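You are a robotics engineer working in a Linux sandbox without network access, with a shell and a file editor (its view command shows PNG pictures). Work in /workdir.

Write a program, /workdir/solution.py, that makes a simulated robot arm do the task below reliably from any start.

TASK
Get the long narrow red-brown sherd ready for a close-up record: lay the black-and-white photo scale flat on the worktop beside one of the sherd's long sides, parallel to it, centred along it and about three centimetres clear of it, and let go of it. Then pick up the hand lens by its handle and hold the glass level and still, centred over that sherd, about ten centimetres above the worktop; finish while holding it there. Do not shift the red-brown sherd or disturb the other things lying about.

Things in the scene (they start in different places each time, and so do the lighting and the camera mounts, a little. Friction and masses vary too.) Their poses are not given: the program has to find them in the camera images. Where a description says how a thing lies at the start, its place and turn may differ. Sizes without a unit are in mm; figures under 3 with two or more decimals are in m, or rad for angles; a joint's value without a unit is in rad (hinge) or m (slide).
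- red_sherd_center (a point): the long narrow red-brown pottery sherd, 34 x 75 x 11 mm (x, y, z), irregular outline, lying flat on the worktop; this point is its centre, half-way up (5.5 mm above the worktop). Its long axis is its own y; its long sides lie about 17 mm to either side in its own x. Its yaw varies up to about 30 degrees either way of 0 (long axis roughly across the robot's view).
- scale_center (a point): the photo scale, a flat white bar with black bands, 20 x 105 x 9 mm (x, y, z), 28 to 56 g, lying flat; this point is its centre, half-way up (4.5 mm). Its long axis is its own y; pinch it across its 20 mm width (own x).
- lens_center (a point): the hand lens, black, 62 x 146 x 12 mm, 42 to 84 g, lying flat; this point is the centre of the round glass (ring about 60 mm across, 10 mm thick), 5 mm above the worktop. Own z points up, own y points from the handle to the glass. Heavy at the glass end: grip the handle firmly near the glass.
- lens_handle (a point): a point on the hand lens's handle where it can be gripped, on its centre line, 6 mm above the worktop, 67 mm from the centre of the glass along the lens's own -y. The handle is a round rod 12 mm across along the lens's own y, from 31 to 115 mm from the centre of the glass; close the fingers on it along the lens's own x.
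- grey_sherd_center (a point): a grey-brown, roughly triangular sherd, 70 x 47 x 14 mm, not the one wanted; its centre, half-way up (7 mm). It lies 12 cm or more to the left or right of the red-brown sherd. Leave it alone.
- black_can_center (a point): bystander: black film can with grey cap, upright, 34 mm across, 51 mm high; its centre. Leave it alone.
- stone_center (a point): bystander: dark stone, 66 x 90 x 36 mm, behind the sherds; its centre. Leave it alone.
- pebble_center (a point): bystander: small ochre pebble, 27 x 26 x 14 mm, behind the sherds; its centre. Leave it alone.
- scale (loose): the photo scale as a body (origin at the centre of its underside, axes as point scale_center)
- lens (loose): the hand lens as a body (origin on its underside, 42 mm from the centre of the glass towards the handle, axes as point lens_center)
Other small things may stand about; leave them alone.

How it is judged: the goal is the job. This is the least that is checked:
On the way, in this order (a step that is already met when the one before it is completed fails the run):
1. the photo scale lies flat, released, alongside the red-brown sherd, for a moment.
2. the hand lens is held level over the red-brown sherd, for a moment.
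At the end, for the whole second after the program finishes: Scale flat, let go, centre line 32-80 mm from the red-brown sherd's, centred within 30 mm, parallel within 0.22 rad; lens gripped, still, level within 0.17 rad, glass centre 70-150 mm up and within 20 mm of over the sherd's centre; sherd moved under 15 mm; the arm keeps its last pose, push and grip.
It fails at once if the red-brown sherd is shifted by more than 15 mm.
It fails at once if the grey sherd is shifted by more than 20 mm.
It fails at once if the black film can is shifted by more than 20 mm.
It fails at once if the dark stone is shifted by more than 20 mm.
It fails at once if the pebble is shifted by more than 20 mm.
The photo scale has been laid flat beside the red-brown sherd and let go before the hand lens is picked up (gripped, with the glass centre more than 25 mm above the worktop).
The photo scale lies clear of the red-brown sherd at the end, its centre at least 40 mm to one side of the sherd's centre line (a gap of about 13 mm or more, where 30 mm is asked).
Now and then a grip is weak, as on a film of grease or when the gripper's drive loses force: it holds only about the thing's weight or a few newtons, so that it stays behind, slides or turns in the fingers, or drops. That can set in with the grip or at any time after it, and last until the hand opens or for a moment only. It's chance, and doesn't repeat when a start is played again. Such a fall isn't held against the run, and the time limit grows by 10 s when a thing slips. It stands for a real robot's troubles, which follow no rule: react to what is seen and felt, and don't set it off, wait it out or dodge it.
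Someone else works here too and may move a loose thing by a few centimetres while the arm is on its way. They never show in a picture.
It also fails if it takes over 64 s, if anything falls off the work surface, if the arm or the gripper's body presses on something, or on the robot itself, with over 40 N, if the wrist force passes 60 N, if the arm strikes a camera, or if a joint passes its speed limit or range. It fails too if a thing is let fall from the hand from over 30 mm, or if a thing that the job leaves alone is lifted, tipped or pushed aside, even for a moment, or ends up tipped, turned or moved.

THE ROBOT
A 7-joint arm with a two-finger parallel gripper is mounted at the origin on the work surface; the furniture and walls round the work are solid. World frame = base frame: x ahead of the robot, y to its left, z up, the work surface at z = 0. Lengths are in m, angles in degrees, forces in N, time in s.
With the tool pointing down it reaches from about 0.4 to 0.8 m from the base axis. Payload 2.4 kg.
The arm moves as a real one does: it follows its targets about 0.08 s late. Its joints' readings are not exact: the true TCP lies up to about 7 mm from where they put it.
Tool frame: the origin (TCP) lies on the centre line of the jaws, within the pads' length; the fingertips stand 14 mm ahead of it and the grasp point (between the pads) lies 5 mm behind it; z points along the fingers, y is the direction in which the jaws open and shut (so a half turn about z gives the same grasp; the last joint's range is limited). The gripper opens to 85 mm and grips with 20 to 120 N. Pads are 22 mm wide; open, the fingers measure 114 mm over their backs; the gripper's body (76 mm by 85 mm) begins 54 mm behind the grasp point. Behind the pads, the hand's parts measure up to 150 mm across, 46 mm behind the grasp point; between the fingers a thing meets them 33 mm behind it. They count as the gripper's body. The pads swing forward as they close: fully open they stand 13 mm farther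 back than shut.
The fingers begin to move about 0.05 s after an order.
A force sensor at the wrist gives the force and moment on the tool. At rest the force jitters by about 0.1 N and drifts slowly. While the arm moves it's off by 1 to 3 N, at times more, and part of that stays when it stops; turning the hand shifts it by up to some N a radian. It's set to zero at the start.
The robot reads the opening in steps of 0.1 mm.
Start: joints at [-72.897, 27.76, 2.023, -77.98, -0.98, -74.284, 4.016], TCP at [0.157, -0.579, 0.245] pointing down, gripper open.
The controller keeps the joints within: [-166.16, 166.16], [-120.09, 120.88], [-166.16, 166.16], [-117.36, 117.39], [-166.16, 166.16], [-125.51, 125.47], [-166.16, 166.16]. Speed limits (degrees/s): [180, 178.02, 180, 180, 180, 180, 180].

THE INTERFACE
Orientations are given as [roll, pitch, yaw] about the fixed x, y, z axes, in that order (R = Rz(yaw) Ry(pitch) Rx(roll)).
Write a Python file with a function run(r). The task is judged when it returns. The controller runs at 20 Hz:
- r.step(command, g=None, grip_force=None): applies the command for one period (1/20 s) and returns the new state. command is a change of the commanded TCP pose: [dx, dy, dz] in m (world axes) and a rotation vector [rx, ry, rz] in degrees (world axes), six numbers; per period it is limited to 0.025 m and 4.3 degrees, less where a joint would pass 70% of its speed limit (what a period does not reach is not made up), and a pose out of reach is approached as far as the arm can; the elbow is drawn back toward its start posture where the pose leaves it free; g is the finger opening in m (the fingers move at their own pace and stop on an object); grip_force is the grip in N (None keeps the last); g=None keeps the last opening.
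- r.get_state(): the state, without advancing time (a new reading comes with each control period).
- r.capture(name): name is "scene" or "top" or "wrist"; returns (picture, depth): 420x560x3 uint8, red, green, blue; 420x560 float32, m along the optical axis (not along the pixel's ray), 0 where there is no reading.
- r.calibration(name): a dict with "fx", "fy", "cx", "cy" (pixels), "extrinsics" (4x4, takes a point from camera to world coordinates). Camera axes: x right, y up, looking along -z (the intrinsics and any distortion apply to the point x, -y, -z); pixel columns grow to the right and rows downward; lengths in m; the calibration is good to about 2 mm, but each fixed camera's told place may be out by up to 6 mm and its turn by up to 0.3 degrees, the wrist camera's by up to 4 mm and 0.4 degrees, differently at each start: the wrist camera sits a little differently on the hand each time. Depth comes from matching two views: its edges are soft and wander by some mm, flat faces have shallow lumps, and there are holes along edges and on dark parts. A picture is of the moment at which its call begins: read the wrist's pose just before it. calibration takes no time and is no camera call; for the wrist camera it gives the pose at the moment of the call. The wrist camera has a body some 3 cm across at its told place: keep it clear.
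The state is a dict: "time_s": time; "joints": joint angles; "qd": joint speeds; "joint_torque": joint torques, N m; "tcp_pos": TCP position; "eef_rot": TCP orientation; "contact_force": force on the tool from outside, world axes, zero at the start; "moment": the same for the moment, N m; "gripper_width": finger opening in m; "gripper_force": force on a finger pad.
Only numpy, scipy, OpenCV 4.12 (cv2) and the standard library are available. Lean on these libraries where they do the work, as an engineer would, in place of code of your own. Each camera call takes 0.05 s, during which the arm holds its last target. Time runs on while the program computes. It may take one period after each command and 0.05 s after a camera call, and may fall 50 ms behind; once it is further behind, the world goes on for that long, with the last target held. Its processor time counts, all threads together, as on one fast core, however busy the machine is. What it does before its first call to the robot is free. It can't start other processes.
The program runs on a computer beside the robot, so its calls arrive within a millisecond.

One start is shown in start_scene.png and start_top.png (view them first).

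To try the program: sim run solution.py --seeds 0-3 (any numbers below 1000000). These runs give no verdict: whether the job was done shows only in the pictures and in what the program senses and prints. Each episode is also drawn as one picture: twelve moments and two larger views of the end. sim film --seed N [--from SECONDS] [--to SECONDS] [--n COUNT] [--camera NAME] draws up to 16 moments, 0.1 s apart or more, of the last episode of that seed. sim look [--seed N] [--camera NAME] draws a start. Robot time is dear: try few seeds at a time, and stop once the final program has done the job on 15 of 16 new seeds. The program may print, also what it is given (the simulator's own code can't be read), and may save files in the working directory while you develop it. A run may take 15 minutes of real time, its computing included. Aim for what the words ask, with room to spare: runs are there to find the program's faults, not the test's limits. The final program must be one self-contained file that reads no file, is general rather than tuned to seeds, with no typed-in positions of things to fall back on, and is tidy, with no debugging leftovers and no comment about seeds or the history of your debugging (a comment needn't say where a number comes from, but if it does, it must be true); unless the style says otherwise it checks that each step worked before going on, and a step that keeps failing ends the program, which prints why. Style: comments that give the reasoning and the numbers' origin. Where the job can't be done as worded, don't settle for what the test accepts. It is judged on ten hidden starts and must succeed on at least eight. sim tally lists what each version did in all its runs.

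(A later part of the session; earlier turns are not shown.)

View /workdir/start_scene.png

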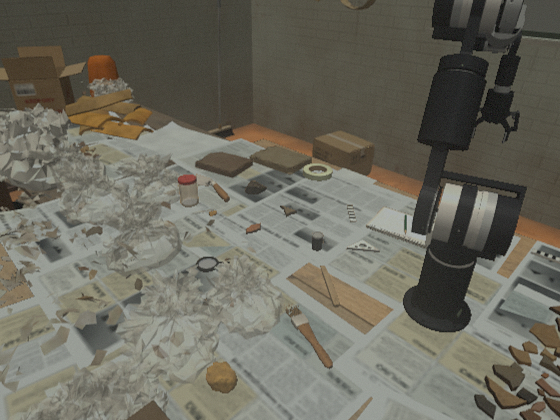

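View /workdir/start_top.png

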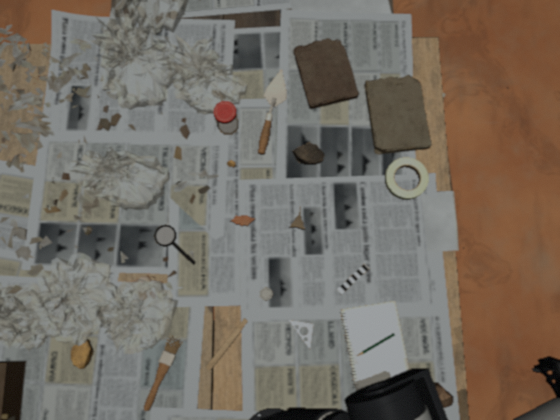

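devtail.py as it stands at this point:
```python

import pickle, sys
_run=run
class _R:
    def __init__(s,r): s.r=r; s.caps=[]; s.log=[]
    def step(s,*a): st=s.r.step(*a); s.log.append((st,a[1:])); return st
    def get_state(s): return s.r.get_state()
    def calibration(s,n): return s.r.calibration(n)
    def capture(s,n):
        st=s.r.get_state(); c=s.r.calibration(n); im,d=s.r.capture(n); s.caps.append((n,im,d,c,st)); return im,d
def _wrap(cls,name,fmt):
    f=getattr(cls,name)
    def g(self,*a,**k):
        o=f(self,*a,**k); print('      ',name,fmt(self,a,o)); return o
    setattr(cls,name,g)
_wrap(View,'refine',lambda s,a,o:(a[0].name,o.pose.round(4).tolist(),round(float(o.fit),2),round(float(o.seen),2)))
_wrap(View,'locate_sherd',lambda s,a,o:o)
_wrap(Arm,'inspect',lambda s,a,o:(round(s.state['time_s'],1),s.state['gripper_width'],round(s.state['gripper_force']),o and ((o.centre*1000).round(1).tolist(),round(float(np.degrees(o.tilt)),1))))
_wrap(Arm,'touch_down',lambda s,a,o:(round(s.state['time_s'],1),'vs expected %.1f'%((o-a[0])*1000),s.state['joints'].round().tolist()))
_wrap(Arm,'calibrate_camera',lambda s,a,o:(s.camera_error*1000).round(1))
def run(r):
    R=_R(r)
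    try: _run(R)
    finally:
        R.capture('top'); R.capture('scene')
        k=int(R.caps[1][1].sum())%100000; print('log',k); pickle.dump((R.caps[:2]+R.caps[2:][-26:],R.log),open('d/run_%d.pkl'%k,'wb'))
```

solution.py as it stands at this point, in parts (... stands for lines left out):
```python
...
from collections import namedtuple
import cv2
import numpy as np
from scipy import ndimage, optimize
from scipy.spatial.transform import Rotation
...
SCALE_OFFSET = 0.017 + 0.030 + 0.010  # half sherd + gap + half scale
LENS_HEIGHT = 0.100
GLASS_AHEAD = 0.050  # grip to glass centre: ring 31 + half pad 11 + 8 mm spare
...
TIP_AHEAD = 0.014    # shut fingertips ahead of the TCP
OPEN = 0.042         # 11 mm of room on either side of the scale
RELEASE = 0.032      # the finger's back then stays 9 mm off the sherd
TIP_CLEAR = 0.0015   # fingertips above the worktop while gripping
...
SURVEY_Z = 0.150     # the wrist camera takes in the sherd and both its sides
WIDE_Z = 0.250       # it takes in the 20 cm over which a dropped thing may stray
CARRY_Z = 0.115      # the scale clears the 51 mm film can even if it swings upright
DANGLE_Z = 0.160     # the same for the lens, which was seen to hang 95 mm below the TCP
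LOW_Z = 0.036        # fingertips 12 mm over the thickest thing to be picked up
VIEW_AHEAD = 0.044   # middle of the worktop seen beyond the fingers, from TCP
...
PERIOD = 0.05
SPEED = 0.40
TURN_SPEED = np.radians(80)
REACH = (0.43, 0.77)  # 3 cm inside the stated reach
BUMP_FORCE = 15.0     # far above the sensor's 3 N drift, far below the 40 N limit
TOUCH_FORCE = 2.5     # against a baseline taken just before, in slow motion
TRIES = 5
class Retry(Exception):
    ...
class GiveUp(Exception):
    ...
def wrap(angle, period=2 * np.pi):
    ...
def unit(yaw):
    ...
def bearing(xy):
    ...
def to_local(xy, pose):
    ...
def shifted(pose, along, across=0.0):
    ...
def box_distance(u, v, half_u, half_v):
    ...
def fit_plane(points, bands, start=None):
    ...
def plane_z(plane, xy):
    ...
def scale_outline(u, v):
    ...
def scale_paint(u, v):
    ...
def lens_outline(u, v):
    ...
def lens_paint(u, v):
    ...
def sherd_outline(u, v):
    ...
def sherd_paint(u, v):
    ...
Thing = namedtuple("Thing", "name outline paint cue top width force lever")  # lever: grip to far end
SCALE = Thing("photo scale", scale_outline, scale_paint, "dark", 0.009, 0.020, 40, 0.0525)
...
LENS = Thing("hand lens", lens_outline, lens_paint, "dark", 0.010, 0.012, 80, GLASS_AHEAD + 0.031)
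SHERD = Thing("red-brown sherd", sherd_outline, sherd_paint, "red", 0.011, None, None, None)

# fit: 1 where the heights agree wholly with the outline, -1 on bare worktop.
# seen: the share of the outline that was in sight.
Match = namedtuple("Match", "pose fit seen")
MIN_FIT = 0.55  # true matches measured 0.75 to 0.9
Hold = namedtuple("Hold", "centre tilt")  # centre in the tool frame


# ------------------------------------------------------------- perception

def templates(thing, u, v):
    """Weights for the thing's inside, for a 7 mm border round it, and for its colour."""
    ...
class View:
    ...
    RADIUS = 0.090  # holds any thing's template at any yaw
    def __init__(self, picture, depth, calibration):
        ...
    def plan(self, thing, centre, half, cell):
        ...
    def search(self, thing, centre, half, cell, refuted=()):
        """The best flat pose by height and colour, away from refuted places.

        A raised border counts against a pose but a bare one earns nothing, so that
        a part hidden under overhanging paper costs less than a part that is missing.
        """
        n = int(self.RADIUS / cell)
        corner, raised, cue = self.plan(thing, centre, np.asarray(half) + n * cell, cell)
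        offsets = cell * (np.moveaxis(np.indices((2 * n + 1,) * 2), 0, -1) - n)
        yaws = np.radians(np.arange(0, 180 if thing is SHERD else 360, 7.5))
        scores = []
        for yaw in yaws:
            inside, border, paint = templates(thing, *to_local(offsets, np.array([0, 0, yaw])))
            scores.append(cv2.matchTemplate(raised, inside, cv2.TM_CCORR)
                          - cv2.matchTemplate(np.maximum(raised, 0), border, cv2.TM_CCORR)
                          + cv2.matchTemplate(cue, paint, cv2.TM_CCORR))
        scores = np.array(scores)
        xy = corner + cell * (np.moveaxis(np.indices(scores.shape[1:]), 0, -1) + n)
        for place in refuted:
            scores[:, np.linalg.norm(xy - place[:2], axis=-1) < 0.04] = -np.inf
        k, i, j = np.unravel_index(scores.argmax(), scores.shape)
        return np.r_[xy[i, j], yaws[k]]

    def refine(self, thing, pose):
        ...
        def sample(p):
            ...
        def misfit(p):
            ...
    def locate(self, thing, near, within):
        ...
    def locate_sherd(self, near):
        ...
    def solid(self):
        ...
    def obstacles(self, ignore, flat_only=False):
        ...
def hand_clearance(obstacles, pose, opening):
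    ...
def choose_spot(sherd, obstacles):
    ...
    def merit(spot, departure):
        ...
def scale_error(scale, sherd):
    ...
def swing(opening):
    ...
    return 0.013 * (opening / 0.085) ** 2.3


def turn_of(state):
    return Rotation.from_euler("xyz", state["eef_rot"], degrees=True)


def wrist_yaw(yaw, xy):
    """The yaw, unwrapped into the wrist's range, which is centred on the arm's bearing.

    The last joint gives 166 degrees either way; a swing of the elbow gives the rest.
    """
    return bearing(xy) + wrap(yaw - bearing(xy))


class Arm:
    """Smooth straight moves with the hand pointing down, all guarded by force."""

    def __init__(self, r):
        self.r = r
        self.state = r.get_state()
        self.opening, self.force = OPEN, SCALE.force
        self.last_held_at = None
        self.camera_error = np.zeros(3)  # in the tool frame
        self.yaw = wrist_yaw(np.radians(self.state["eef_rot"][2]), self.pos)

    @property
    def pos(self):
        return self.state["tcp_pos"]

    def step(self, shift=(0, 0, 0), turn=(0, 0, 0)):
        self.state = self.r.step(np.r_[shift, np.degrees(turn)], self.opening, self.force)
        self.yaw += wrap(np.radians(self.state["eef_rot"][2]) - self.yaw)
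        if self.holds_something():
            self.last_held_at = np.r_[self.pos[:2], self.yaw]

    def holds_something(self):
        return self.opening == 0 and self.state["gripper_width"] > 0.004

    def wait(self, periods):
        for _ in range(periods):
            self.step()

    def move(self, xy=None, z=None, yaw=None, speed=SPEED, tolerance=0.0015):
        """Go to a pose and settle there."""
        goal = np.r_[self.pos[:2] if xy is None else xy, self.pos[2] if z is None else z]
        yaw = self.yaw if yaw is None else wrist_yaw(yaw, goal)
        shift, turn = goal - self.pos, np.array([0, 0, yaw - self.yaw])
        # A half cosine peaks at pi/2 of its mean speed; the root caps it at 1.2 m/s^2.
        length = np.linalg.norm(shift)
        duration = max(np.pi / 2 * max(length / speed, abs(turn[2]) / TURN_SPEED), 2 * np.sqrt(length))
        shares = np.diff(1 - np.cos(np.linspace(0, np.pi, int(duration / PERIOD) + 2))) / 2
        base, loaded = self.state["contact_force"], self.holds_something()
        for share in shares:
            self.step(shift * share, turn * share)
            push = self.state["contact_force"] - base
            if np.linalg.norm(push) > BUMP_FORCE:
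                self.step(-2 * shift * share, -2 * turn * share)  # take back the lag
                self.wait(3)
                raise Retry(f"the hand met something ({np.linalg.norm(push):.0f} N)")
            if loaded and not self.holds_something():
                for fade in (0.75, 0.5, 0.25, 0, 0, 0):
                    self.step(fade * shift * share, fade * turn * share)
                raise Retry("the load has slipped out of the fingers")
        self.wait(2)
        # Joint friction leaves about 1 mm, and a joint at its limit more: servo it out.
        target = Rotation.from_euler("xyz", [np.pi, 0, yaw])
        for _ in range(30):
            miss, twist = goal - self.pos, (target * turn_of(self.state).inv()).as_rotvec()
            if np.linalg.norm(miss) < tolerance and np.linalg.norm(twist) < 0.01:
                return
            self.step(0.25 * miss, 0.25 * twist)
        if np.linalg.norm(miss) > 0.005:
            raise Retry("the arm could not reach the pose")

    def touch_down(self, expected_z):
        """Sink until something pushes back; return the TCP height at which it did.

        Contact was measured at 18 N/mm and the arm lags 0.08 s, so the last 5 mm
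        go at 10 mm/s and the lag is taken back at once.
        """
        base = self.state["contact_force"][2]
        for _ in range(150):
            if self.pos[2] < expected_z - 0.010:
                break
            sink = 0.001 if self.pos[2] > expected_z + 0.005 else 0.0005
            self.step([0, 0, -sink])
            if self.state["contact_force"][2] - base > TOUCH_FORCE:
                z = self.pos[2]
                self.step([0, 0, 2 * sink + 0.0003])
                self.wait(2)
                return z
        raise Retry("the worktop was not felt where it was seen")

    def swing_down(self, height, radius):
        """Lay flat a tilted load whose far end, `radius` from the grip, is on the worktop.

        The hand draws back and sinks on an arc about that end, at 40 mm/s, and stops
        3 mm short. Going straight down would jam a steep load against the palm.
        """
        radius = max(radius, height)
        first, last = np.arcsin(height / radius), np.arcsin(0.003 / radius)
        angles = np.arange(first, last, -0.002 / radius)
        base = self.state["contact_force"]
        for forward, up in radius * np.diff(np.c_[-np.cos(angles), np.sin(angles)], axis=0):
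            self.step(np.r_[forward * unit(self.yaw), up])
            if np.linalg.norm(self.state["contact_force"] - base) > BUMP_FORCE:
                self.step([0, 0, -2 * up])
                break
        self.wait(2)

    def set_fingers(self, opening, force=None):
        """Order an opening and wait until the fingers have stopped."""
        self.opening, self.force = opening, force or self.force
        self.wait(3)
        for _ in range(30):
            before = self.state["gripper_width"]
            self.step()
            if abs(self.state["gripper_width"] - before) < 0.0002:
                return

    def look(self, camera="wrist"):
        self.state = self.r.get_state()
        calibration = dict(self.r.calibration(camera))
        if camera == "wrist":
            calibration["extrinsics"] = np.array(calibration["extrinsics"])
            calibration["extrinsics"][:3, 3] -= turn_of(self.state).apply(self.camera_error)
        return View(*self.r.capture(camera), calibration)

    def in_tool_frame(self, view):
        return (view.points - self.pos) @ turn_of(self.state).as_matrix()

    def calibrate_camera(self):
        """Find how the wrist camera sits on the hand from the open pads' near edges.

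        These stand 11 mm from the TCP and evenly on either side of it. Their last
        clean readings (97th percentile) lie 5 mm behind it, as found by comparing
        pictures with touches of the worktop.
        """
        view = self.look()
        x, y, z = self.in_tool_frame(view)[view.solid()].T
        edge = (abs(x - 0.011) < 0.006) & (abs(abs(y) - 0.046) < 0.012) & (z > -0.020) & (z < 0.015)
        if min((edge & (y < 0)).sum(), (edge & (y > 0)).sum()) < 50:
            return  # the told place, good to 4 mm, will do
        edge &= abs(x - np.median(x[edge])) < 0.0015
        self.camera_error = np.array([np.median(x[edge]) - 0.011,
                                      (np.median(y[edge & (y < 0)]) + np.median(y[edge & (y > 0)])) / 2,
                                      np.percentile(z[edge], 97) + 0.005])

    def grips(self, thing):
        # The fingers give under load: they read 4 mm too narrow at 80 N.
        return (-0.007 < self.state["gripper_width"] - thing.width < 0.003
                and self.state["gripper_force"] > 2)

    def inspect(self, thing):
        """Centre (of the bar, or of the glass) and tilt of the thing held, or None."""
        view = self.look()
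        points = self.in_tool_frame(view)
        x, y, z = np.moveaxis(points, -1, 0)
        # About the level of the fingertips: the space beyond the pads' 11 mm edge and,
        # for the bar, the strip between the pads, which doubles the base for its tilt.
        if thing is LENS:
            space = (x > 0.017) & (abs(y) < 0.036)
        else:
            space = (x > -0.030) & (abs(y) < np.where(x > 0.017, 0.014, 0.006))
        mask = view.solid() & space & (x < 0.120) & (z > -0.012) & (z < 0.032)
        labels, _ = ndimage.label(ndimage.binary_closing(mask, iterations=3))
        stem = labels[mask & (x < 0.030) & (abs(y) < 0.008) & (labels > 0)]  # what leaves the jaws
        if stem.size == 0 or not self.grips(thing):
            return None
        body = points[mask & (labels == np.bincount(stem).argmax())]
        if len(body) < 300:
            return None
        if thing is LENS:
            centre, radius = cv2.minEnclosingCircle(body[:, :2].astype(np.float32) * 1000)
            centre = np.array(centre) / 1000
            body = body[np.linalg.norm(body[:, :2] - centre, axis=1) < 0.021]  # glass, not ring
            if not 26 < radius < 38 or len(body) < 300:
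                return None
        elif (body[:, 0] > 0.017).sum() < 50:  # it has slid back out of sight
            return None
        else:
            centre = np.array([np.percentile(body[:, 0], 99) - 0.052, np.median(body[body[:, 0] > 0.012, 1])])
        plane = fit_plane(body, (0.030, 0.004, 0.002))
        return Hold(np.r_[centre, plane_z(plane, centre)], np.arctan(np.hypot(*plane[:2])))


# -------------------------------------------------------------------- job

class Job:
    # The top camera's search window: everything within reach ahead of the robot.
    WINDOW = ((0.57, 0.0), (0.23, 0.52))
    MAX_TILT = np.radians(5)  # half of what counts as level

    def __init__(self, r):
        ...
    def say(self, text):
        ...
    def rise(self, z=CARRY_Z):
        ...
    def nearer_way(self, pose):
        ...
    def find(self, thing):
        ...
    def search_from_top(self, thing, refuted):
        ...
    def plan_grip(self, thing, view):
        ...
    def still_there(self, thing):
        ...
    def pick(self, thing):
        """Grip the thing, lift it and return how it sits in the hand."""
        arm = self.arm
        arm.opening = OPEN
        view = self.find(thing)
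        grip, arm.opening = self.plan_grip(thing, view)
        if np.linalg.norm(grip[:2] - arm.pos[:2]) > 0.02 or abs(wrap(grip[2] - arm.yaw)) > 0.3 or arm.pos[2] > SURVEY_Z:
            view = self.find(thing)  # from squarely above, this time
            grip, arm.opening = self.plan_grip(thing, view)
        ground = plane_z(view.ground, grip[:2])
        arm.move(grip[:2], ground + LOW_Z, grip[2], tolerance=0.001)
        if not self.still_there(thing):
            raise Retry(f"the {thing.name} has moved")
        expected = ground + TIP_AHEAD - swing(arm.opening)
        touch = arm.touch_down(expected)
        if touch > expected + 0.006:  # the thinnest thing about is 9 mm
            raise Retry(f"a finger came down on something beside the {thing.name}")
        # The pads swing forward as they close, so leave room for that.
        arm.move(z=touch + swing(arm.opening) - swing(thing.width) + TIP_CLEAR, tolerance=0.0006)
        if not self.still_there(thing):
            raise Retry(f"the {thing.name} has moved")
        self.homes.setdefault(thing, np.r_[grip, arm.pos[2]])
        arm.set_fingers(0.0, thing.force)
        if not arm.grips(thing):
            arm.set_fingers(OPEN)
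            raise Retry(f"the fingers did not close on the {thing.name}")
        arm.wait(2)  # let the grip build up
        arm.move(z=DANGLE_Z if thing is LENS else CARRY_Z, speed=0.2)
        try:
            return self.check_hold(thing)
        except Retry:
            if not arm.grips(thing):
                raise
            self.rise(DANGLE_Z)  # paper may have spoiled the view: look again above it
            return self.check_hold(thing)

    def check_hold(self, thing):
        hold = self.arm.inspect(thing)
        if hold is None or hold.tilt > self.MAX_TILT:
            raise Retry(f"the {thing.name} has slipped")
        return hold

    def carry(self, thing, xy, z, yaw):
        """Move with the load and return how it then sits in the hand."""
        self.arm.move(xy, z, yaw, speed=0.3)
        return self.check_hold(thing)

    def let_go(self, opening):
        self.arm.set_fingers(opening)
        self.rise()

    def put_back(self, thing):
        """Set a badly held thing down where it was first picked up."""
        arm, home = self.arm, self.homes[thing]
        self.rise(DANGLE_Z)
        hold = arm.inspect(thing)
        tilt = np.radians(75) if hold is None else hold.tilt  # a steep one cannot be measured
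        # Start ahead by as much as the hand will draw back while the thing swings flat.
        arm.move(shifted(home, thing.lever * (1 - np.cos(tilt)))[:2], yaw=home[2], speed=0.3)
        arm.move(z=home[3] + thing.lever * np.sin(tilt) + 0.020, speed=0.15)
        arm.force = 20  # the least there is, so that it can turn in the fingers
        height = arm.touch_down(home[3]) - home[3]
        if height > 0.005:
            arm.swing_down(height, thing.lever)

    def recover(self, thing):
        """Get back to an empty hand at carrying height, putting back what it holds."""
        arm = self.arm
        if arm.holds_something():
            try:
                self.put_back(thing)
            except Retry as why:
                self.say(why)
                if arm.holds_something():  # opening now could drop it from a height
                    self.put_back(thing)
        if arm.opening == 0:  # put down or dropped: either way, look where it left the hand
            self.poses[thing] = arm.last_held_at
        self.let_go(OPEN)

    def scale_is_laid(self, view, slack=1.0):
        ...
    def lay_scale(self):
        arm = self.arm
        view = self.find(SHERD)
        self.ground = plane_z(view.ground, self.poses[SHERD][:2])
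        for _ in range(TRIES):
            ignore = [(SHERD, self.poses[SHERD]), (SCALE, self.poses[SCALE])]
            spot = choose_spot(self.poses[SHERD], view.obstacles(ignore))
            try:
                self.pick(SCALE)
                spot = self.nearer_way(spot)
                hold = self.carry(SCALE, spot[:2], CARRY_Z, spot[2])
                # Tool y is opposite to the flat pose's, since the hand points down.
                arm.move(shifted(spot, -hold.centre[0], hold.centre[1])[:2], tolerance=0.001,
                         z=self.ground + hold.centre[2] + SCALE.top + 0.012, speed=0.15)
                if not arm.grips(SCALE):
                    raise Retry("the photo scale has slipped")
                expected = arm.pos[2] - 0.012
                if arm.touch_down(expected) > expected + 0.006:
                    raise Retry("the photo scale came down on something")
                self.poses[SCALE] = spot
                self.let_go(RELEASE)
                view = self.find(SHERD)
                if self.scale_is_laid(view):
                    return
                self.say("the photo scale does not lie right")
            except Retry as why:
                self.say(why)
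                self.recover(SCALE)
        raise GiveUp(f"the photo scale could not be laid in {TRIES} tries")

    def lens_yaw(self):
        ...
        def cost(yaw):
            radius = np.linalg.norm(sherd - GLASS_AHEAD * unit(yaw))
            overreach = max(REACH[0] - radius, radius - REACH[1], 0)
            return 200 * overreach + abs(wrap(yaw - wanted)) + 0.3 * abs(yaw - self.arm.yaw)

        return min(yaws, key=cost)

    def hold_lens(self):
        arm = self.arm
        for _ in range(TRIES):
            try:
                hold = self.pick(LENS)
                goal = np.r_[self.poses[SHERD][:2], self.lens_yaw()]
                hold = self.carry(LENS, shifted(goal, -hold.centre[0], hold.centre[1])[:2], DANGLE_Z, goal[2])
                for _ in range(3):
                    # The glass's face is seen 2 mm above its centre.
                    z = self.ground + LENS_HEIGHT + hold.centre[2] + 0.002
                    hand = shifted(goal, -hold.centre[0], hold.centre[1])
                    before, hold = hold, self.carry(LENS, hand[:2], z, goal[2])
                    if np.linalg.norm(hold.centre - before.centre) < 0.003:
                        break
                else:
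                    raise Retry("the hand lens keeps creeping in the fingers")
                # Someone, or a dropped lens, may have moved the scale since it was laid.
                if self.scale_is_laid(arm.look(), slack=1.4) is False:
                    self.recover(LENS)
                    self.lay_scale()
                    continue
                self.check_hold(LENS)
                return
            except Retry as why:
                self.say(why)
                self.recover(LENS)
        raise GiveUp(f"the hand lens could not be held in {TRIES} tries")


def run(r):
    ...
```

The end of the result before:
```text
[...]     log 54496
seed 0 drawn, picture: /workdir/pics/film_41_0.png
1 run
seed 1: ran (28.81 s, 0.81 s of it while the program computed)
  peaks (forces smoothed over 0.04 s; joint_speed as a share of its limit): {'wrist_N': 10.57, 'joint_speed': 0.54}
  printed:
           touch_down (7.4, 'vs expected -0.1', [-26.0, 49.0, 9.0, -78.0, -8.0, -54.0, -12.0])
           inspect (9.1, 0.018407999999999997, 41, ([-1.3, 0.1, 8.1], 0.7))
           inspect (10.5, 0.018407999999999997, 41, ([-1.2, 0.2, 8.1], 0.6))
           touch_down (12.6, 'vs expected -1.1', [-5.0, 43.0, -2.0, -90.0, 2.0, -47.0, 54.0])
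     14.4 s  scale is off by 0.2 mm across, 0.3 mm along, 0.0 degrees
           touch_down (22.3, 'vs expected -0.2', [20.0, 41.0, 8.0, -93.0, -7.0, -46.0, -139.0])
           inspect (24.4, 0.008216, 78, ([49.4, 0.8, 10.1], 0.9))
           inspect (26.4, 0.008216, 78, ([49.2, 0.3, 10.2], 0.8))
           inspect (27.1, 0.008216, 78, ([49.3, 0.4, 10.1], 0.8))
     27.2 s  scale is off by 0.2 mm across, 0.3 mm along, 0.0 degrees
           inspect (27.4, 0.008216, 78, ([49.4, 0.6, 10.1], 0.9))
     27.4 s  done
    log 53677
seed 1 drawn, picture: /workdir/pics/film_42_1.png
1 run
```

```bash
cd /workdir; sim film --seed 0 --from 29 --to 36.5 --n 16 --camera wrist; python3 -c "
import pickle,glob
caps,log=pickle.load(open('d/run_54496.pkl','rb'))
for s,a in log:
    if 29.6<s['time_s']<32: print(round(s['time_s'],2),s['tcp_pos'].round(4),s['contact_force'].round(1),round(s['gripper_width'],4),round(s['gripper_force']),a)
for c in caps: print(c[0],c[4]['time_s'],c[4]['tcp_pos'],c[4]['joints'].round())"
```

View /workdir/pics/film_41_0.png

```text
picture: /workdir/pics/part_1_0.png
29.63 [ 0.5039 -0.2668  0.1126] [-1.4 -2.6 -0.8] 0.0099 78 (0.0, 20)
29.68 [ 0.5043 -0.2671  0.1128] [-1.5 -2.5 -0.6] 0.0099 78 (0.0, 20)
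29.73 [ 0.5048 -0.2674  0.1126] [-1.3 -2.6 -0.5] 0.0099 78 (0.0, 20)
29.78 [ 0.505  -0.2674  0.1122] [-1.4 -2.3 -0.3] 0.0099 78 (0.0, 20)
29.83 [ 0.505  -0.2674  0.1115] [-1.3 -2.4 -0.5] 0.0099 78 (0.0, 20)
29.88 [ 0.5048 -0.2673  0.1104] [-1.3 -2.6 -0.6] 0.0099 78 (0.0, 20)
29.93 [ 0.5047 -0.2672  0.1092] [-1.3 -2.4 -0.6] 0.0099 78 (0.0, 20)
29.98 [ 0.5046 -0.2672  0.108 ] [-1.  -2.4 -0.6] 0.0099 78 (0.0, 20)
30.03 [ 0.5045 -0.2672  0.1067] [-1.3 -2.8 -0.6] 0.0099 78 (0.0, 20)
30.08 [ 0.5045 -0.2671  0.1056] [-1.2 -2.7 -0.5] 0.0099 78 (0.0, 20)
30.13 [ 0.5046 -0.2674  0.105 ] [-2.6 -1.2 16.5] 0.0099 79 (0.0, 20)
30.18 [ 0.5046 -0.2676  0.105 ] [-2.7 -0.8 17.3] 0.0099 79 (0.0, 20)
30.23 [ 0.5047 -0.2676  0.1051] [-2.7 -1.2  9.6] 0.0099 78 (0.0, 20)
30.28 [ 0.5047 -0.2675  0.1052] [-2.5 -1.4  7.1] 0.0099 79 (0.0, 20)
30.33 [ 0.5047 -0.2675  0.1051] [-2.3 -1.1  8.6] 0.0099 79 (0.0, 20)
30.38 [ 0.5045 -0.2681  0.1051] [-1.1  0.4 11. ] 0.0099 78 (0.0, 20)
30.43 [ 0.5041 -0.2694  0.1051] [-0.7 -0.9  9.2] 0.0099 78 (0.0, 20)
30.48 [ 0.5035 -0.2713  0.1052] [-0.9 -1.3  5.7] 0.0099 78 (0.0, 20)
30.53 [ 0.5028 -0.2734  0.1052] [-1.  -1.3  7.7] 0.0099 78 (0.0, 20)
30.58 [ 0.5023 -0.2755  0.1051] [-0.7 -1.2  8.3] 0.0099 78 (0.0, 20)
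30.63 [ 0.5018 -0.2775  0.1051] [-1.4 -0.8  9.8] 0.0099 78 (0.0, 20)
30.68 [ 0.5014 -0.2794  0.1051] [-1.2 -0.2 12.2] 0.0099 78 (0.0, 20)
30.73 [ 0.5011 -0.2813  0.1051] [-1.4  0.5 14.1] 0.0099 78 (0.0, 20)
30.78 [ 0.5008 -0.2832  0.105 ] [-1.1  1.1 16.1] 0.0099 78 (0.0, 20)
30.83 [ 0.5005 -0.2851  0.105 ] [-0.6  1.3 18.7] 0.0099 78 (0.0, 20)
30.88 [ 0.5002 -0.287   0.105 ] [-1.1  1.7 21.5] 0.0099 78 (0.0, 20)
30.93 [ 0.4999 -0.2888  0.1049] [-1.1  2.2 24.6] 0.0099 78 (0.0, 20)
30.98 [ 0.4997 -0.2906  0.1049] [-0.9  2.  24.7] 0.0099 78 (0.0, 20)
31.03 [ 0.4995 -0.2917  0.105 ] [-0.4  0.4 17.9] 0.0099 78 (0.0, 20)
31.08 [ 0.4994 -0.292   0.105 ] [-0.3  0.9 19.5] 0.0099 79 (0.0, 20)
31.13 [ 0.4994 -0.292   0.1049] [-0.6  0.9 20.7] 0.0099 79 (0.042, 20)
31.18 [ 0.4989 -0.292   0.1043] [-1.3 -2.5  0. ] 0.0158 0 (0.042, 20)
31.23 [ 0.4982 -0.292   0.1034] [-1.2 -2.3 -0.2] 0.0232 0 (0.042, 20)
31.28 [ 0.4977 -0.2919  0.1028] [-1.3 -2.2 -0.2] 0.0307 0 (0.042, 20)
31.33 [ 0.4975 -0.2919  0.1025] [-1.3 -2.5  0.2] 0.0382 0 (0.042, 20)
31.38 [ 0.4975 -0.292   0.1024] [-1.2 -2.5  0.2] 0.0418 0 (0.042, 20)
31.43 [ 0.4974 -0.2919  0.1023] [-1.3 -2.7  0.2] 0.042 0 (0.042, 20)
31.48 [ 0.4974 -0.2919  0.1023] [-1.3 -2.6  0.3] 0.042 0 (0.042, 20)
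31.53 [ 0.4973 -0.2918  0.1022] [-1.1 -2.6  0.2] 0.042 0 (0.042, 20)
31.58 [ 0.4968 -0.2916  0.1023] [-1.3 -2.7 -0.5] 0.042 0 (0.042, 20)
31.63 [ 0.4958 -0.291   0.1035] [-1.5 -2.1 -0.5] 0.042 0 (0.042, 20)
31.68 [ 0.4952 -0.2907  0.1066] [-1.5 -2.1 -0.4] 0.042 0 (0.042, 20)
31.73 [ 0.4957 -0.291   0.1106] [-1.5 -2.   0.9] 0.042 0 (0.042, 20)
31.78 [ 0.4967 -0.2916  0.114 ] [-0.8 -2.4  0.8] 0.042 0 (0.042, 20)
31.83 [ 0.4974 -0.2919  0.1156] [-1.1 -2.4  0.6] 0.042 0 (0.042, 20)
31.88 [ 0.4974 -0.2918  0.1158] [-1.3 -2.6  0. ] 0.042 0 (0.042, 20)
31.93 [ 0.4977 -0.2917  0.1158] [-1.7 -2.6  0. ] 0.042 0 (0.042, 20)
31.98 [ 0.4986 -0.2918  0.1157] [-1.3 -2.5  0.1] 0.042 0 (0.042, 20)
wrist 0.0 [ 0.15697967 -0.57868628  0.2443053 ] [-73.  28.   2. -78.  -1. -74.   4.]
top 0.05 [ 0.15697762 -0.57868668  0.24430446] [-73.  28.   2. -78.  -1. -74.   4.]
wrist 3.7 [0.70381262 0.04036461 0.15094845] [  1.  44.   9. -64.  -6. -72. 130.]
wrist 7.4 [0.5080423  0.32535522 0.11565995] [ 19.  32.  25. -92. -15. -59. -12.]
wrist 8.4417 [0.49721673 0.33074473 0.03553774] [ 25.  38.  16. -94. -13. -49. -11.]
wrist 10.5917 [0.49815405 0.33126464 0.01435224] [ 32.  41.   8. -92.  -7. -47. -16.]
wrist 11.9417 [0.49867353 0.33158091 0.11517546] [ 33.  34.   6. -88.  -4. -58. -18.]
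wrist 13.7417 [0.63134893 0.04591359 0.11388243] [  5.  38.   3. -81.  -2. -61. -53.]
wrist 17.8917 [ 0.6561386  -0.02667252  0.14928554] [ -1.  39.   3. -74.  -2. -67. -60.]
wrist 19.7917 [ 0.48784315 -0.33136978  0.11614935] [ -31.   34.    1.  -89.   -0.  -58. -106.]
wrist 20.8833 [ 0.48746462 -0.32415783  0.03571625] [ -30.   40.    0.  -92.   -0.  -48. -104.]
wrist 23.1333 [ 0.48793675 -0.32417508  0.01489651] [ -30.   41.    0.  -92.   -0.  -46. -104.]
wrist 24.8833 [ 0.48907237 -0.32479902  0.16034399] [ -30.   31.    0.  -87.   -0.  -63. -104.]
wrist 27.0333 [ 0.70602315 -0.02428166  0.15946548] [  -7.   43.   15.  -65.  -11.  -73. -124.]
wrist 27.0833 [ 0.7057933  -0.02521266  0.15973308] [  -7.   43.   15.  -65.  -11.  -73. -124.]
wrist 32.0333 [ 0.49940423 -0.29182429  0.11548261] [ -26.   33.   -2.  -90.    1.  -57. -102.]
wrist 33.125 [ 0.48720636 -0.33509529  0.24972059] [ -31.   27.   -1.  -79.    0.  -74. -105.]
top 36.2583 [ 0.27022059 -0.42145483  0.2436122 ] [-37.  21. -21. -91.   8. -70.  -2.]
wrist 39.6083 [ 0.79587476 -0.14790806  0.11355926] [ -5.  85. -93. -17.  91. -96. 166.]
wrist 43.5417 [ 0.79641999 -0.14813232  0.11601787] [  -8.   89. -125.  -19.  123. -102.  164.]
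wrist 47.8333 [ 0.79570352 -0.14877945  0.11549946] [  -8.   89. -126.  -19.  124. -102.  164.]
wrist 51.7833 [ 0.7962845  -0.14857202  0.11619849] [  -8.   89. -125.  -19.  123. -102.  164.]
top 54.575 [ 0.79434433 -0.15853194  0.23501485] [ -15.   78. -152.   -9.  151. -109.  166.]
scene 54.625 [ 0.79444025 -0.15842431  0.23500508] [ -15.   78. -152.   -9.  151. -109.  166.]
```

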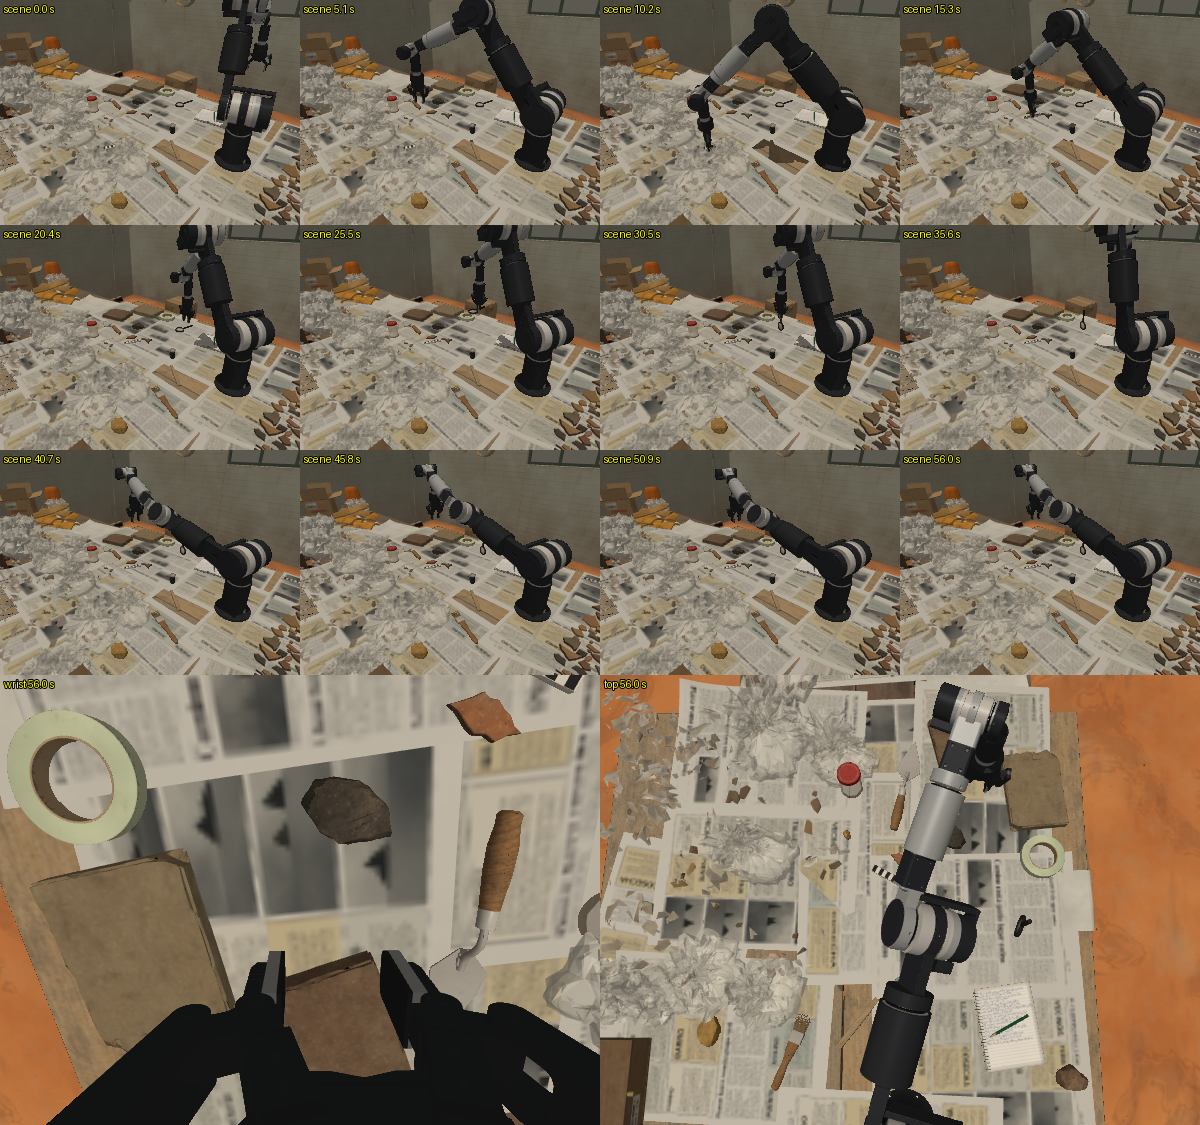

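```bash
cd /workdir; cat > e6.py <<'E'
exec(open('ed.py').read())
between("        arm.force = 20  # the least","    def recover(",'''        height = arm.touch_down(home[3]) - home[3]
        # A lower force does not loosen shut fingers; a pinch of 0.3 mm (about 6 N) lets it pivot.
        arm.set_fingers(thing.width - 0.0003)
        if height > 0.005:
            arm.swing_down(height, thing.lever)
        self.poses[thing] = np.r_[arm.pos[:2], arm.yaw]

''')
rep("# put down or dropped: either way, look where it left the hand","# dropped: look where it left the hand")
rep('''        for place in refuted:''','''        scores[:, np.linalg.norm(xy, axis=-1) > REACH[1] + 0.02] = -np.inf
        for place in refuted:''')
rep("by height and colour, away from refuted places.","in reach by height and colour, away from refuted places.")
open('solution.py','w').write(s)
E
python3 e6.py
mk(){ (cat solution.py devtail.py; echo "MODE='$1';N=$2;G=$3"; cat inj.py) > dev_$1.py; }
mk tiltmoment 30 0.0119; mk ldrop 60 0;  sed 's/dt<.6/dt<.22/' dev_tiltmoment.py > dev_t2.py
(sim run dev_tiltmoment.py --seeds 0; sim run dev_t2.py --seeds 12; sim run dev_ldrop.py --seeds 1) | grep -v -e locate_sh -e calibrate -e "refine ('photo"
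```

```text
seed 0: ran (45.06 s, 0.86 s of it while the program computed)
  peaks (forces smoothed over 0.04 s; joint_speed as a share of its limit): {'wrist_N': 14.77, 'joint_speed': 0.36}
  printed:
           touch_down (10.2, 'vs expected -0.6', [31.0, 41.0, 9.0, -93.0, -8.0, -46.0, -15.0])
           inspect (11.9, 0.018407999999999997, 41, ([-0.7, -0.2, 8.0], 0.7))
           inspect (13.7, 0.018407999999999997, 41, ([-0.6, -0.1, 8.0], 1.0))
           touch_down (15.8, 'vs expected -1.0', [6.0, 46.0, 2.0, -84.0, -2.0, -51.0, -53.0])
     17.8 s  scale is off by 0.9 mm across, 9.7 mm along, 0.5 degrees
           refine ('hand lens', [0.4878, -0.3241, 1.2913], 0.75, 1.0)
           refine ('hand lens', [0.4881, -0.3248, 1.2947], 0.74, 0.99)
           touch_down (22.6, 'vs expected -0.5', [-30.0, 42.0, 0.0, -92.0, -0.0, -46.0, -104.0])
           refine ('hand lens', [0.488, -0.3249, 1.291], 0.75, 0.95)
           inspect (24.8, 0.008216, 78, ([48.7, 0.4, 9.9], 1.2))
    INJECT tiltmoment 25.7833 [ 0.58236235 -0.1962124   0.15976646]
           inspect (26.9, 0.00988, 78, None)
     26.9 s  the hand lens has slipped
           inspect (26.9, 0.00988, 78, None)
           touch_down (30.3, 'vs expected 90.3', [-22.0, 33.0, -3.0, -92.0, 2.0, -55.0, -100.0])
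           refine ('hand lens', [0.481, -0.3454, 1.293], 0.75, 1.0)
           refine ('hand lens', [0.4812, -0.3459, 1.2882], 0.74, 0.99)
           touch_down (38.2, 'vs expected -0.4', [-32.0, 42.0, 0.0, -91.0, -0.0, -46.0, -106.0])
           refine ('hand lens', [0.4813, -0.346, 1.286], 0.74, 0.95)
           inspect (40.4, 0.008216, 78, ([48.2, 0.1, 10.0], 0.9))
           inspect (42.6, 0.008216, 78, ([48.5, -0.1, 10.1], 0.8))
           inspect (43.4, 0.008216, 78, ([48.6, 0.7, 10.1], 1.2))
     43.4 s  scale is off by 1.5 mm across, 9.4 mm along, 0.5 degrees
           inspect (43.6, 0.008216, 78, ([48.4, 0.0, 10.1], 1.0))
     43.6 s  done
    log 54496
seed 0 drawn, picture: /workdir/pics/film_43_0.png
1 run
seed 12: ran (48.36 s, 0.96 s of it while the program computed)
  peaks (forces smoothed over 0.04 s; joint_speed as a share of its limit): {'wrist_N': 14.82, 'joint_speed': 0.37}
  printed:
           touch_down (7.6, 'vs expected -0.1', [22.0, 42.0, 8.0, -91.0, -7.0, -47.0, 40.0])
           inspect (9.3, 0.018407999999999997, 41, ([-0.4, -0.1, 8.2], 0.6))
           inspect (11.1, 0.018407999999999997, 41, ([-0.4, -0.0, 8.2], 0.6))
           touch_down (13.4, 'vs expected -2.3', [7.0, 38.0, -6.0, -100.0, 6.0, -42.0, 81.0])
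     15.1 s  scale is off by 0.1 mm across, 0.0 mm along, 0.1 degrees
           refine ('hand lens', [0.5568, -0.2647, 2.949], 0.75, 1.0)
           refine ('hand lens', [0.5568, -0.265, 2.9434], 0.75, 1.0)
           touch_down (20.8, 'vs expected 0.1', [-11.0, 50.0, -18.0, -82.0, 17.0, -51.0, 157.0])
           refine ('hand lens', [0.5567, -0.2652, 2.945], 0.75, 0.95)
           inspect (23.1, 0.008216, 78, ([49.6, 1.0, 10.4], 0.9))
    INJECT tiltmoment 24.1083 [ 0.54266434 -0.2357445   0.15997329]
           inspect (27.3, 0.007904, 78, ([31.9, -0.6, 33.3], 38.8))
     27.3 s  the hand lens has slipped
           inspect (27.4, 0.007904, 78, ([32.6, -0.4, 34.0], 39.2))
           touch_down (34.0, 'vs expected 46.9', [-10.0, 44.0, -19.0, -84.0, 17.0, -55.0, 157.0])
           refine ('hand lens', [0.5531, -0.2633, 2.9491], 0.76, 0.99)
           refine ('hand lens', [0.5533, -0.2637, 2.9466], 0.74, 0.99)
           touch_down (39.6, 'vs expected 0.1', [-12.0, 49.0, -17.0, -83.0, 17.0, -51.0, 157.0])
           refine ('hand lens', [0.553, -0.2637, 2.9461], 0.75, 0.95)
           inspect (41.8, 0.008216, 78, ([50.1, -0.2, 10.3], 0.8))
           inspect (46.1, 0.008216, 78, ([49.5, 0.7, 10.3], 0.9))
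           inspect (46.7, 0.008216, 78, ([49.8, 0.2, 10.3], 0.8))
     46.7 s  scale is off by 0.4 mm across, 0.3 mm along, 0.0 degrees
           inspect (46.9, 0.008216, 78, ([49.8, 0.3, 10.3], 0.7))
     46.9 s  done
    log 40084
seed 12 drawn, picture: /workdir/pics/film_44_12.png
1 run
seed 1: stopped at 64.00 s: out of time (64.0 s, 1.31 s of it while the program computed)
  peaks (forces smoothed over 0.04 s; joint_speed as a share of its limit): {'wrist_N': 15.32, 'joint_speed': 0.54}
  printed:
           touch_down (7.4, 'vs expected -0.1', [-26.0, 49.0, 9.0, -78.0, -8.0, -54.0, -12.0])
           inspect (9.1, 0.018407999999999997, 41, ([-0.9, 0.1, 8.1], 0.8))
           inspect (10.5, 0.018407999999999997, 41, ([-0.9, 0.2, 8.1], 0.7))
           touch_down (12.6, 'vs expected -1.1', [-5.0, 43.0, -2.0, -91.0, 2.0, -47.0, 54.0])
     14.4 s  scale is off by 0.2 mm across, 0.8 mm along, 0.0 degrees
           refine ('hand lens', [0.5493, 0.2198, 2.9673], 0.79, 0.99)
           refine ('hand lens', [0.55, 0.2196, 2.9649], 0.78, 0.99)
           touch_down (22.3, 'vs expected -0.2', [20.0, 41.0, 8.0, -93.0, -7.0, -46.0, -139.0])
           refine ('hand lens', [0.5498, 0.2198, 2.9651], 0.78, 0.95)
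           inspect (24.4, 0.008216, 78, ([49.4, 0.2, 10.1], 0.7))
           inspect (26.4, 0.008216, 78, ([49.3, 0.3, 10.2], 0.7))
    INJECT ldrop 27.025 [ 0.65903096 -0.11407319  0.11000409]
           inspect (27.1, 0.014247999999999999, 0, None)
     27.1 s  the hand lens has slipped
           inspect (27.8, 0.0, 0, None)
           touch_down (36.4, 'vs expected -1.8', [29.0, 38.0, -1.0, -100.0, 1.0, -42.0, -142.0])
           refine ('hand lens', [0.5639, 0.1406, 5.3228], -0.84, 0.01)
           refine ('hand lens', [0.3225, 0.3307, 6.1606], -0.09, 0.06)
     39.2 s  the hand lens is not where expected
           refine ('hand lens', [0.6751, -0.13, 2.083], 0.78, 1.0)
           refine ('hand lens', [0.6759, -0.1316, 2.0844], 0.75, 1.0)
           touch_down (50.7, 'vs expected -0.1', [-13.0, 51.0, 9.0, -74.0, -8.0, -56.0, -122.0])
           refine ('hand lens', [0.6761, -0.132, 2.096], 0.74, 0.95)
           inspect (52.8, 0.008735999999999999, 79, ([49.5, 0.2, -0.1], 7.4))
           inspect (52.9, 0.008735999999999999, 79, ([49.4, -0.3, -0.1], 7.3))
     52.9 s  the hand lens has slipped
           inspect (52.9, 0.008735999999999999, 79, ([49.5, -0.3, -0.1], 7.3))
           touch_down (58.3, 'vs expected -0.0', [23.0, 41.0, 3.0, -92.0, -3.0, -46.0, -142.0])
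           refine ('hand lens', [0.5463, 0.2203, 2.9761], 0.79, 0.98)
           refine ('hand lens', [0.547, 0.2199, 2.9747], 0.78, 0.98)
           touch_down (62.6, 'vs expected 0.0', [25.0, 42.0, 1.0, -92.0, -1.0, -46.0, -144.0])
           refine ('hand lens', [0.5468, 0.2199, 2.9733], 0.78, 0.93)
seed 1 drawn, picture: /workdir/pics/film_45_1.png
1 run
```

```bash
cd /workdir; cat > e7.py <<'E'
exec(open('ed.py').read())
rep('''Hold = namedtuple("Hold", "centre tilt")  # centre in the tool frame''','''
# How a thing sits in the hand: its centre and its downward normal in the tool
# frame, and that normal's angle from the fingers' direction.
Hold = namedtuple("Hold", "centre normal tilt")''')
rep('''        return Hold(np.r_[centre, plane_z(plane, centre)], np.arctan(np.hypot(*plane[:2])))''','''        normal = np.r_[-plane[:2], 1] / np.linalg.norm(np.r_[plane[:2], 1])
        return Hold(np.r_[centre, plane_z(plane, centre)], normal, np.arccos(normal[2]))''')
rep("(z > -0.012) & (z < 0.032)","(z > -0.022) & (z < 0.045)")
rep('''def wrist_yaw(''','''def hand_turn(yaw, down=(0, 0, 1)):
    """The hand's orientation at a yaw, leant so that a tool direction points down."""
    lean = Rotation.align_vectors([[0, 0, 1]], [down])[0]
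    return Rotation.from_euler("xyz", [np.pi, 0, yaw]) * lean


def wrist_yaw(''')
rep('''speed=SPEED, tolerance=0.0015):
        """Go to a pose and settle there."""''','''down=(0, 0, 1), speed=SPEED, tolerance=0.0015):
        """Go to a pose (see hand_turn) and settle there."""''')
rep('''        # A half cosine''','''        lean = (turn_of(self.state).inv() * hand_turn(self.yaw, down)).as_rotvec()
        # A half cosine''')
rep("duration = max(np.pi / 2 * max(length / speed, abs(turn[2]) / TURN_SPEED), 2 * np.sqrt(length))",
    "angle = np.hypot(turn[2], np.linalg.norm(lean))\n        duration = max(np.pi / 2 * max(length / speed, angle / TURN_SPEED), 2 * np.sqrt(length))")
rep("            self.step(shift * share, turn * share)\n","            self.step(shift * share, (turn + turn_of(self.state).apply(lean)) * share)\n")
rep('target = Rotation.from_euler("xyz", [np.pi, 0, yaw])','target = hand_turn(yaw, down)')
rep("    MAX_TILT = np.radians(5)  # half of what counts as level\n",'''    # Tilt in the fingers beyond which a thing is gripped afresh. The scale must come
    # down flat under an upright hand; for the lens the hand can lean to make up for it.
    MAX_TILT = {SCALE: np.radians(5), LENS: np.radians(20)}
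    LEVEL = np.radians(2.5)  # readings of a level lens scatter by up to 2 degrees
''')
rep("hold.tilt > self.MAX_TILT:","hold.tilt > self.MAX_TILT[thing]:")
between("    def carry(","    def let_go",'''    def carry(self, thing, pose, z):
        """Take the load to above a pose and return how it then sits in the hand."""
        self.arm.move(pose[:2], z, pose[2], speed=0.3)
        return self.check_hold(thing)

''')
rep("self.carry(SCALE, spot[:2], CARRY_Z, spot[2])","self.carry(SCALE, spot, CARRY_Z)")
between("                # Tool y is opposite","                if not arm.grips(SCALE)",'''                # Stop with its underside 12 mm up; hold.centre is on its top face.
                hand = np.r_[spot[:2], self.ground + SCALE.top + 0.012] - hand_turn(spot[2]).apply(hold.centre)
                arm.move(hand[:2], hand[2], spot[2], speed=0.15, tolerance=0.001)
''')
rep('''        arm = self.arm
        if arm.holds_something():
            try''','''        arm = self.arm
        arm.set_fingers(arm.opening)  # fingers that have just lost their load are still closing
        if arm.holds_something():
            try''')
rep('''        hold = arm.inspect(thing)
        tilt =''','''        hold = arm.inspect(thing)
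        if not arm.holds_something():
            return
        tilt =''')
rep('''        return self.opening == 0 and self.state["gripper_width"] > 0.004''','''        return self.opening == 0 and self.state["gripper_width"] > 0.004''')
between("    def hold_lens","                # Someone, or",'''    def level_lens(self, hold, yaw):
        """Bring the glass level over the sherd, until a picture shows that it stays so."""
        # The glass's face, which is what the camera sees, is 2 mm above its centre.
        goal = np.r_[self.poses[SHERD][:2], self.ground + LENS_HEIGHT + 0.002]
        for _ in range(3):
            down = hold.normal if hold.tilt > self.LEVEL else (0, 0, 1)
            hand = goal - hand_turn(yaw, down).apply(hold.centre)
            self.arm.move(hand[:2], hand[2], yaw, down, speed=0.15)
            hold = self.check_hold(LENS)
            turn = turn_of(self.arm.state)
            miss = np.linalg.norm(self.arm.pos + turn.apply(hold.centre) - goal)
            tilt = np.arccos(-turn.apply(hold.normal)[2])
            if miss < 0.004 and tilt < self.LEVEL:
                self.say(f"glass is off by {miss * 1000:.1f} mm, {np.degrees(tilt):.1f} degrees")
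                return hold
        raise Retry("the hand lens keeps creeping in the fingers")

    def hold_lens(self):
        arm = self.arm
        for _ in range(TRIES):
            try:
                hold = self.pick(LENS)
                goal = np.r_[self.poses[SHERD][:2], self.lens_yaw()]
                hold = self.carry(LENS, shifted(goal, -hold.centre[0]), DANGLE_Z)
                hold = self.level_lens(hold, goal[2])
''')
rep('''                self.check_hold(LENS)
                return''','''                self.level_lens(hold, goal[2])  # a second reading shows that it is still
                return''')
open('solution.py','w').write(s)
E
python3 e7.py; sed -i 's/o and ((o.centre/o and ((o.centre/' devtail.py
mk(){ (cat solution.py devtail.py; echo "MODE='$1';N=$2;G=$3"; cat inj.py) > dev_$1.py; }
mk tiltmoment 30 0.0119; mk ldrop 60 0;  sed 's/dt<.6/dt<.17/' dev_tiltmoment.py > dev_t2.py
(sim run dev_t2.py --seeds 12; sim run dev_ldrop.py --seeds 1,19) | grep -v -e locate_sh -e calibrate -e "refine ('photo"
```

```text
seed 12: ran (30.37 s, 0.82 s of it while the program computed)
  peaks (forces smoothed over 0.04 s; joint_speed as a share of its limit): {'wrist_N': 14.53, 'joint_speed': 0.73}
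  printed:
           touch_down (7.5, 'vs expected -0.1', [22.0, 42.0, 8.0, -91.0, -7.0, -47.0, 40.0])
           inspect (9.2, 0.018407999999999997, 41, ([-0.3, -0.1, 8.2], 0.6))
           inspect (11.1, 0.018407999999999997, 41, ([-0.1, 0.0, 8.1], 0.6))
           touch_down (13.3, 'vs expected -2.3', [7.0, 38.0, -6.0, -100.0, 6.0, -42.0, 81.0])
     15.1 s  scale is off by 0.3 mm across, 0.1 mm along, 0.1 degrees
           refine ('hand lens', [0.557, -0.2646, 2.947], 0.75, 1.0)
           refine ('hand lens', [0.5568, -0.265, 2.9439], 0.75, 1.0)
           touch_down (20.8, 'vs expected 0.1', [-11.0, 50.0, -18.0, -82.0, 17.0, -51.0, 157.0])
           refine ('hand lens', [0.5568, -0.2651, 2.9459], 0.75, 0.95)
           inspect (22.9, 0.008216, 78, ([49.7, 1.0, 10.5], 1.1))
    INJECT tiltmoment 23.95 [ 0.54330072 -0.23634064  0.1600047 ]
           inspect (27.2, 0.008008, 78, ([48.3, 0.4, 28.3], 19.1))
           inspect (28.4, 0.008008, 78, ([47.9, 0.7, 28.2], 18.9))
     28.4 s  glass is off by 0.8 mm, 0.4 degrees
           inspect (28.9, 0.008008, 78, ([47.9, 1.3, 28.1], 19.0))
     28.9 s  glass is off by 0.8 mm, 0.4 degrees
     28.9 s  done
    log 40084
seed 12 drawn, picture: /workdir/pics/film_46_12.png
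1 run
seed 1: ran (38.56 s, 1.21 s of it while the program computed)
  peaks (forces smoothed over 0.04 s; joint_speed as a share of its limit): {'wrist_N': 11.23, 'joint_speed': 0.54}
  printed:
           touch_down (7.5, 'vs expected -0.1', [-26.0, 49.0, 9.0, -78.0, -8.0, -54.0, -12.0])
           inspect (9.2, 0.018303999999999997, 41, ([-0.9, 0.0, 8.6], 0.5))
           inspect (10.6, 0.018303999999999997, 41, ([-1.0, 0.2, 8.6], 0.7))
           touch_down (12.7, 'vs expected -1.0', [-5.0, 43.0, -3.0, -90.0, 2.0, -47.0, 54.0])
     14.5 s  scale is off by 0.0 mm across, 0.2 mm along, 0.1 degrees
           refine ('hand lens', [0.5494, 0.2198, 2.966], 0.79, 0.99)
           refine ('hand lens', [0.5497, 0.2197, 2.9633], 0.78, 0.99)
           touch_down (22.5, 'vs expected -0.2', [20.0, 41.0, 8.0, -93.0, -7.0, -46.0, -139.0])
           refine ('hand lens', [0.5499, 0.2198, 2.965], 0.79, 0.95)
           inspect (24.6, 0.008216, 78, ([49.4, 0.2, 10.3], 0.8))
           inspect (26.6, 0.008216, 78, ([49.4, 0.0, 10.4], 0.7))
    INJECT ldrop 27.2417 [ 0.65914125 -0.1140981   0.11061748]
           inspect (27.3, 0.014143999999999999, 0, None)
     27.3 s  the hand lens has slipped
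     28.3 s  the load has slipped out of the fingers
           refine ('hand lens', [0.6761, -0.1298, 2.076], 0.78, 1.0)
           refine ('hand lens', [0.6751, -0.1291, 2.0874], 0.79, 1.0)
           refine ('hand lens', [0.6759, -0.1299, 2.0789], 0.75, 1.0)
           touch_down (33.0, 'vs expected 0.1', [-10.0, 52.0, 3.0, -72.0, -3.0, -56.0, -126.0])
           refine ('hand lens', [0.6765, -0.1307, 2.075], 0.74, 0.95)
           inspect (35.2, 0.008735999999999999, 78, ([49.4, 0.2, 0.7], 9.4))
           inspect (35.6, 0.008735999999999999, 78, ([49.3, 0.4, 0.7], 9.5))
           inspect (36.5, 0.008735999999999999, 78, ([49.2, 1.1, 0.8], 9.8))
     36.5 s  glass is off by 1.6 mm, 0.3 degrees
     36.6 s  scale is off by 0.0 mm across, 0.6 mm along, 0.1 degrees
           inspect (37.1, 0.008735999999999999, 78, ([49.2, 0.7, 0.8], 9.6))
     37.1 s  glass is off by 1.2 mm, 0.3 degrees
     37.1 s  done
    log 53677
seed 19: ran (44.41 s, 1.26 s of it while the program computed)
  peaks (forces smoothed over 0.04 s; joint_speed as a share of its limit): {'wrist_N': 14.78, 'joint_speed': 0.51}
  printed:
           touch_down (7.3, 'vs expected -0.1', [-33.0, 45.0, -0.0, -87.0, -0.0, -48.0, 133.0])
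           inspect (9.1, 0.018407999999999997, 41, ([0.4, 0.1, 8.3], 0.5))
           inspect (10.7, 0.018407999999999997, 41, ([0.3, 0.1, 8.3], 0.3))
           touch_down (13.0, 'vs expected -1.3', [-8.0, 33.0, -0.0, -109.0, 0.0, -38.0, 127.0])
     14.8 s  scale is off by 0.7 mm across, 0.1 mm along, 0.1 degrees
           refine ('hand lens', [0.5301, 0.3269, 1.5606], 0.79, 1.0)
           refine ('hand lens', [0.5306, 0.3258, 1.5604], 0.78, 1.0)
           touch_down (22.5, 'vs expected -0.2', [29.0, 44.0, 9.0, -88.0, -8.0, -49.0, -49.0])
           refine ('hand lens', [0.5306, 0.3259, 1.56], 0.79, 0.95)
           inspect (24.6, 0.008216, 78, ([47.4, 0.8, 10.3], 1.2))
    INJECT ldrop 27.1667 [0.44585213 0.03909726 0.15968807]
     28.2 s  the load has slipped out of the fingers
           refine ('hand lens', [0.4587, 0.036, 5.3278], 0.76, 0.89)
           refine ('hand lens', [0.4586, 0.0364, 5.3236], 0.76, 1.0)
           refine ('hand lens', [0.4585, 0.0364, 5.3198], 0.77, 1.0)
           touch_down (33.3, 'vs expected -0.3', [21.0, 35.0, -16.0, -110.0, 16.0, -37.0, 51.0])
           refine ('hand lens', [0.4585, 0.0365, 5.3194], 0.76, 0.95)
     34.8 s  the load has slipped out of the fingers
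           refine ('hand lens', [0.4578, 0.0381, 5.3162], 0.74, 0.99)
           refine ('hand lens', [0.4581, 0.0379, 5.3201], 0.75, 1.0)
           touch_down (39.1, 'vs expected -0.3', [21.0, 35.0, -15.0, -110.0, 15.0, -37.0, 52.0])
           refine ('hand lens', [0.4581, 0.038, 5.3112], 0.74, 0.95)
           inspect (41.2, 0.00832, 78, ([48.8, 1.1, 10.1], 0.3))
           inspect (41.9, 0.00832, 78, ([48.8, 0.8, 10.1], 0.1))
           inspect (42.5, 0.00832, 78, ([48.7, 0.5, 10.1], 0.3))
     42.5 s  glass is off by 1.2 mm, 0.3 degrees
     42.6 s  scale is off by 0.3 mm across, 0.2 mm along, 0.1 degrees
           inspect (43.0, 0.00832, 78, ([48.7, 1.0, 10.1], 0.3))
     43.0 s  glass is off by 0.7 mm, 0.4 degrees
     43.0 s  done
    log 19156
seed 1 drawn, picture: /workdir/pics/film_48_1.png
seed 19 drawn, picture: /workdir/pics/film_48_19.png
2 run
```

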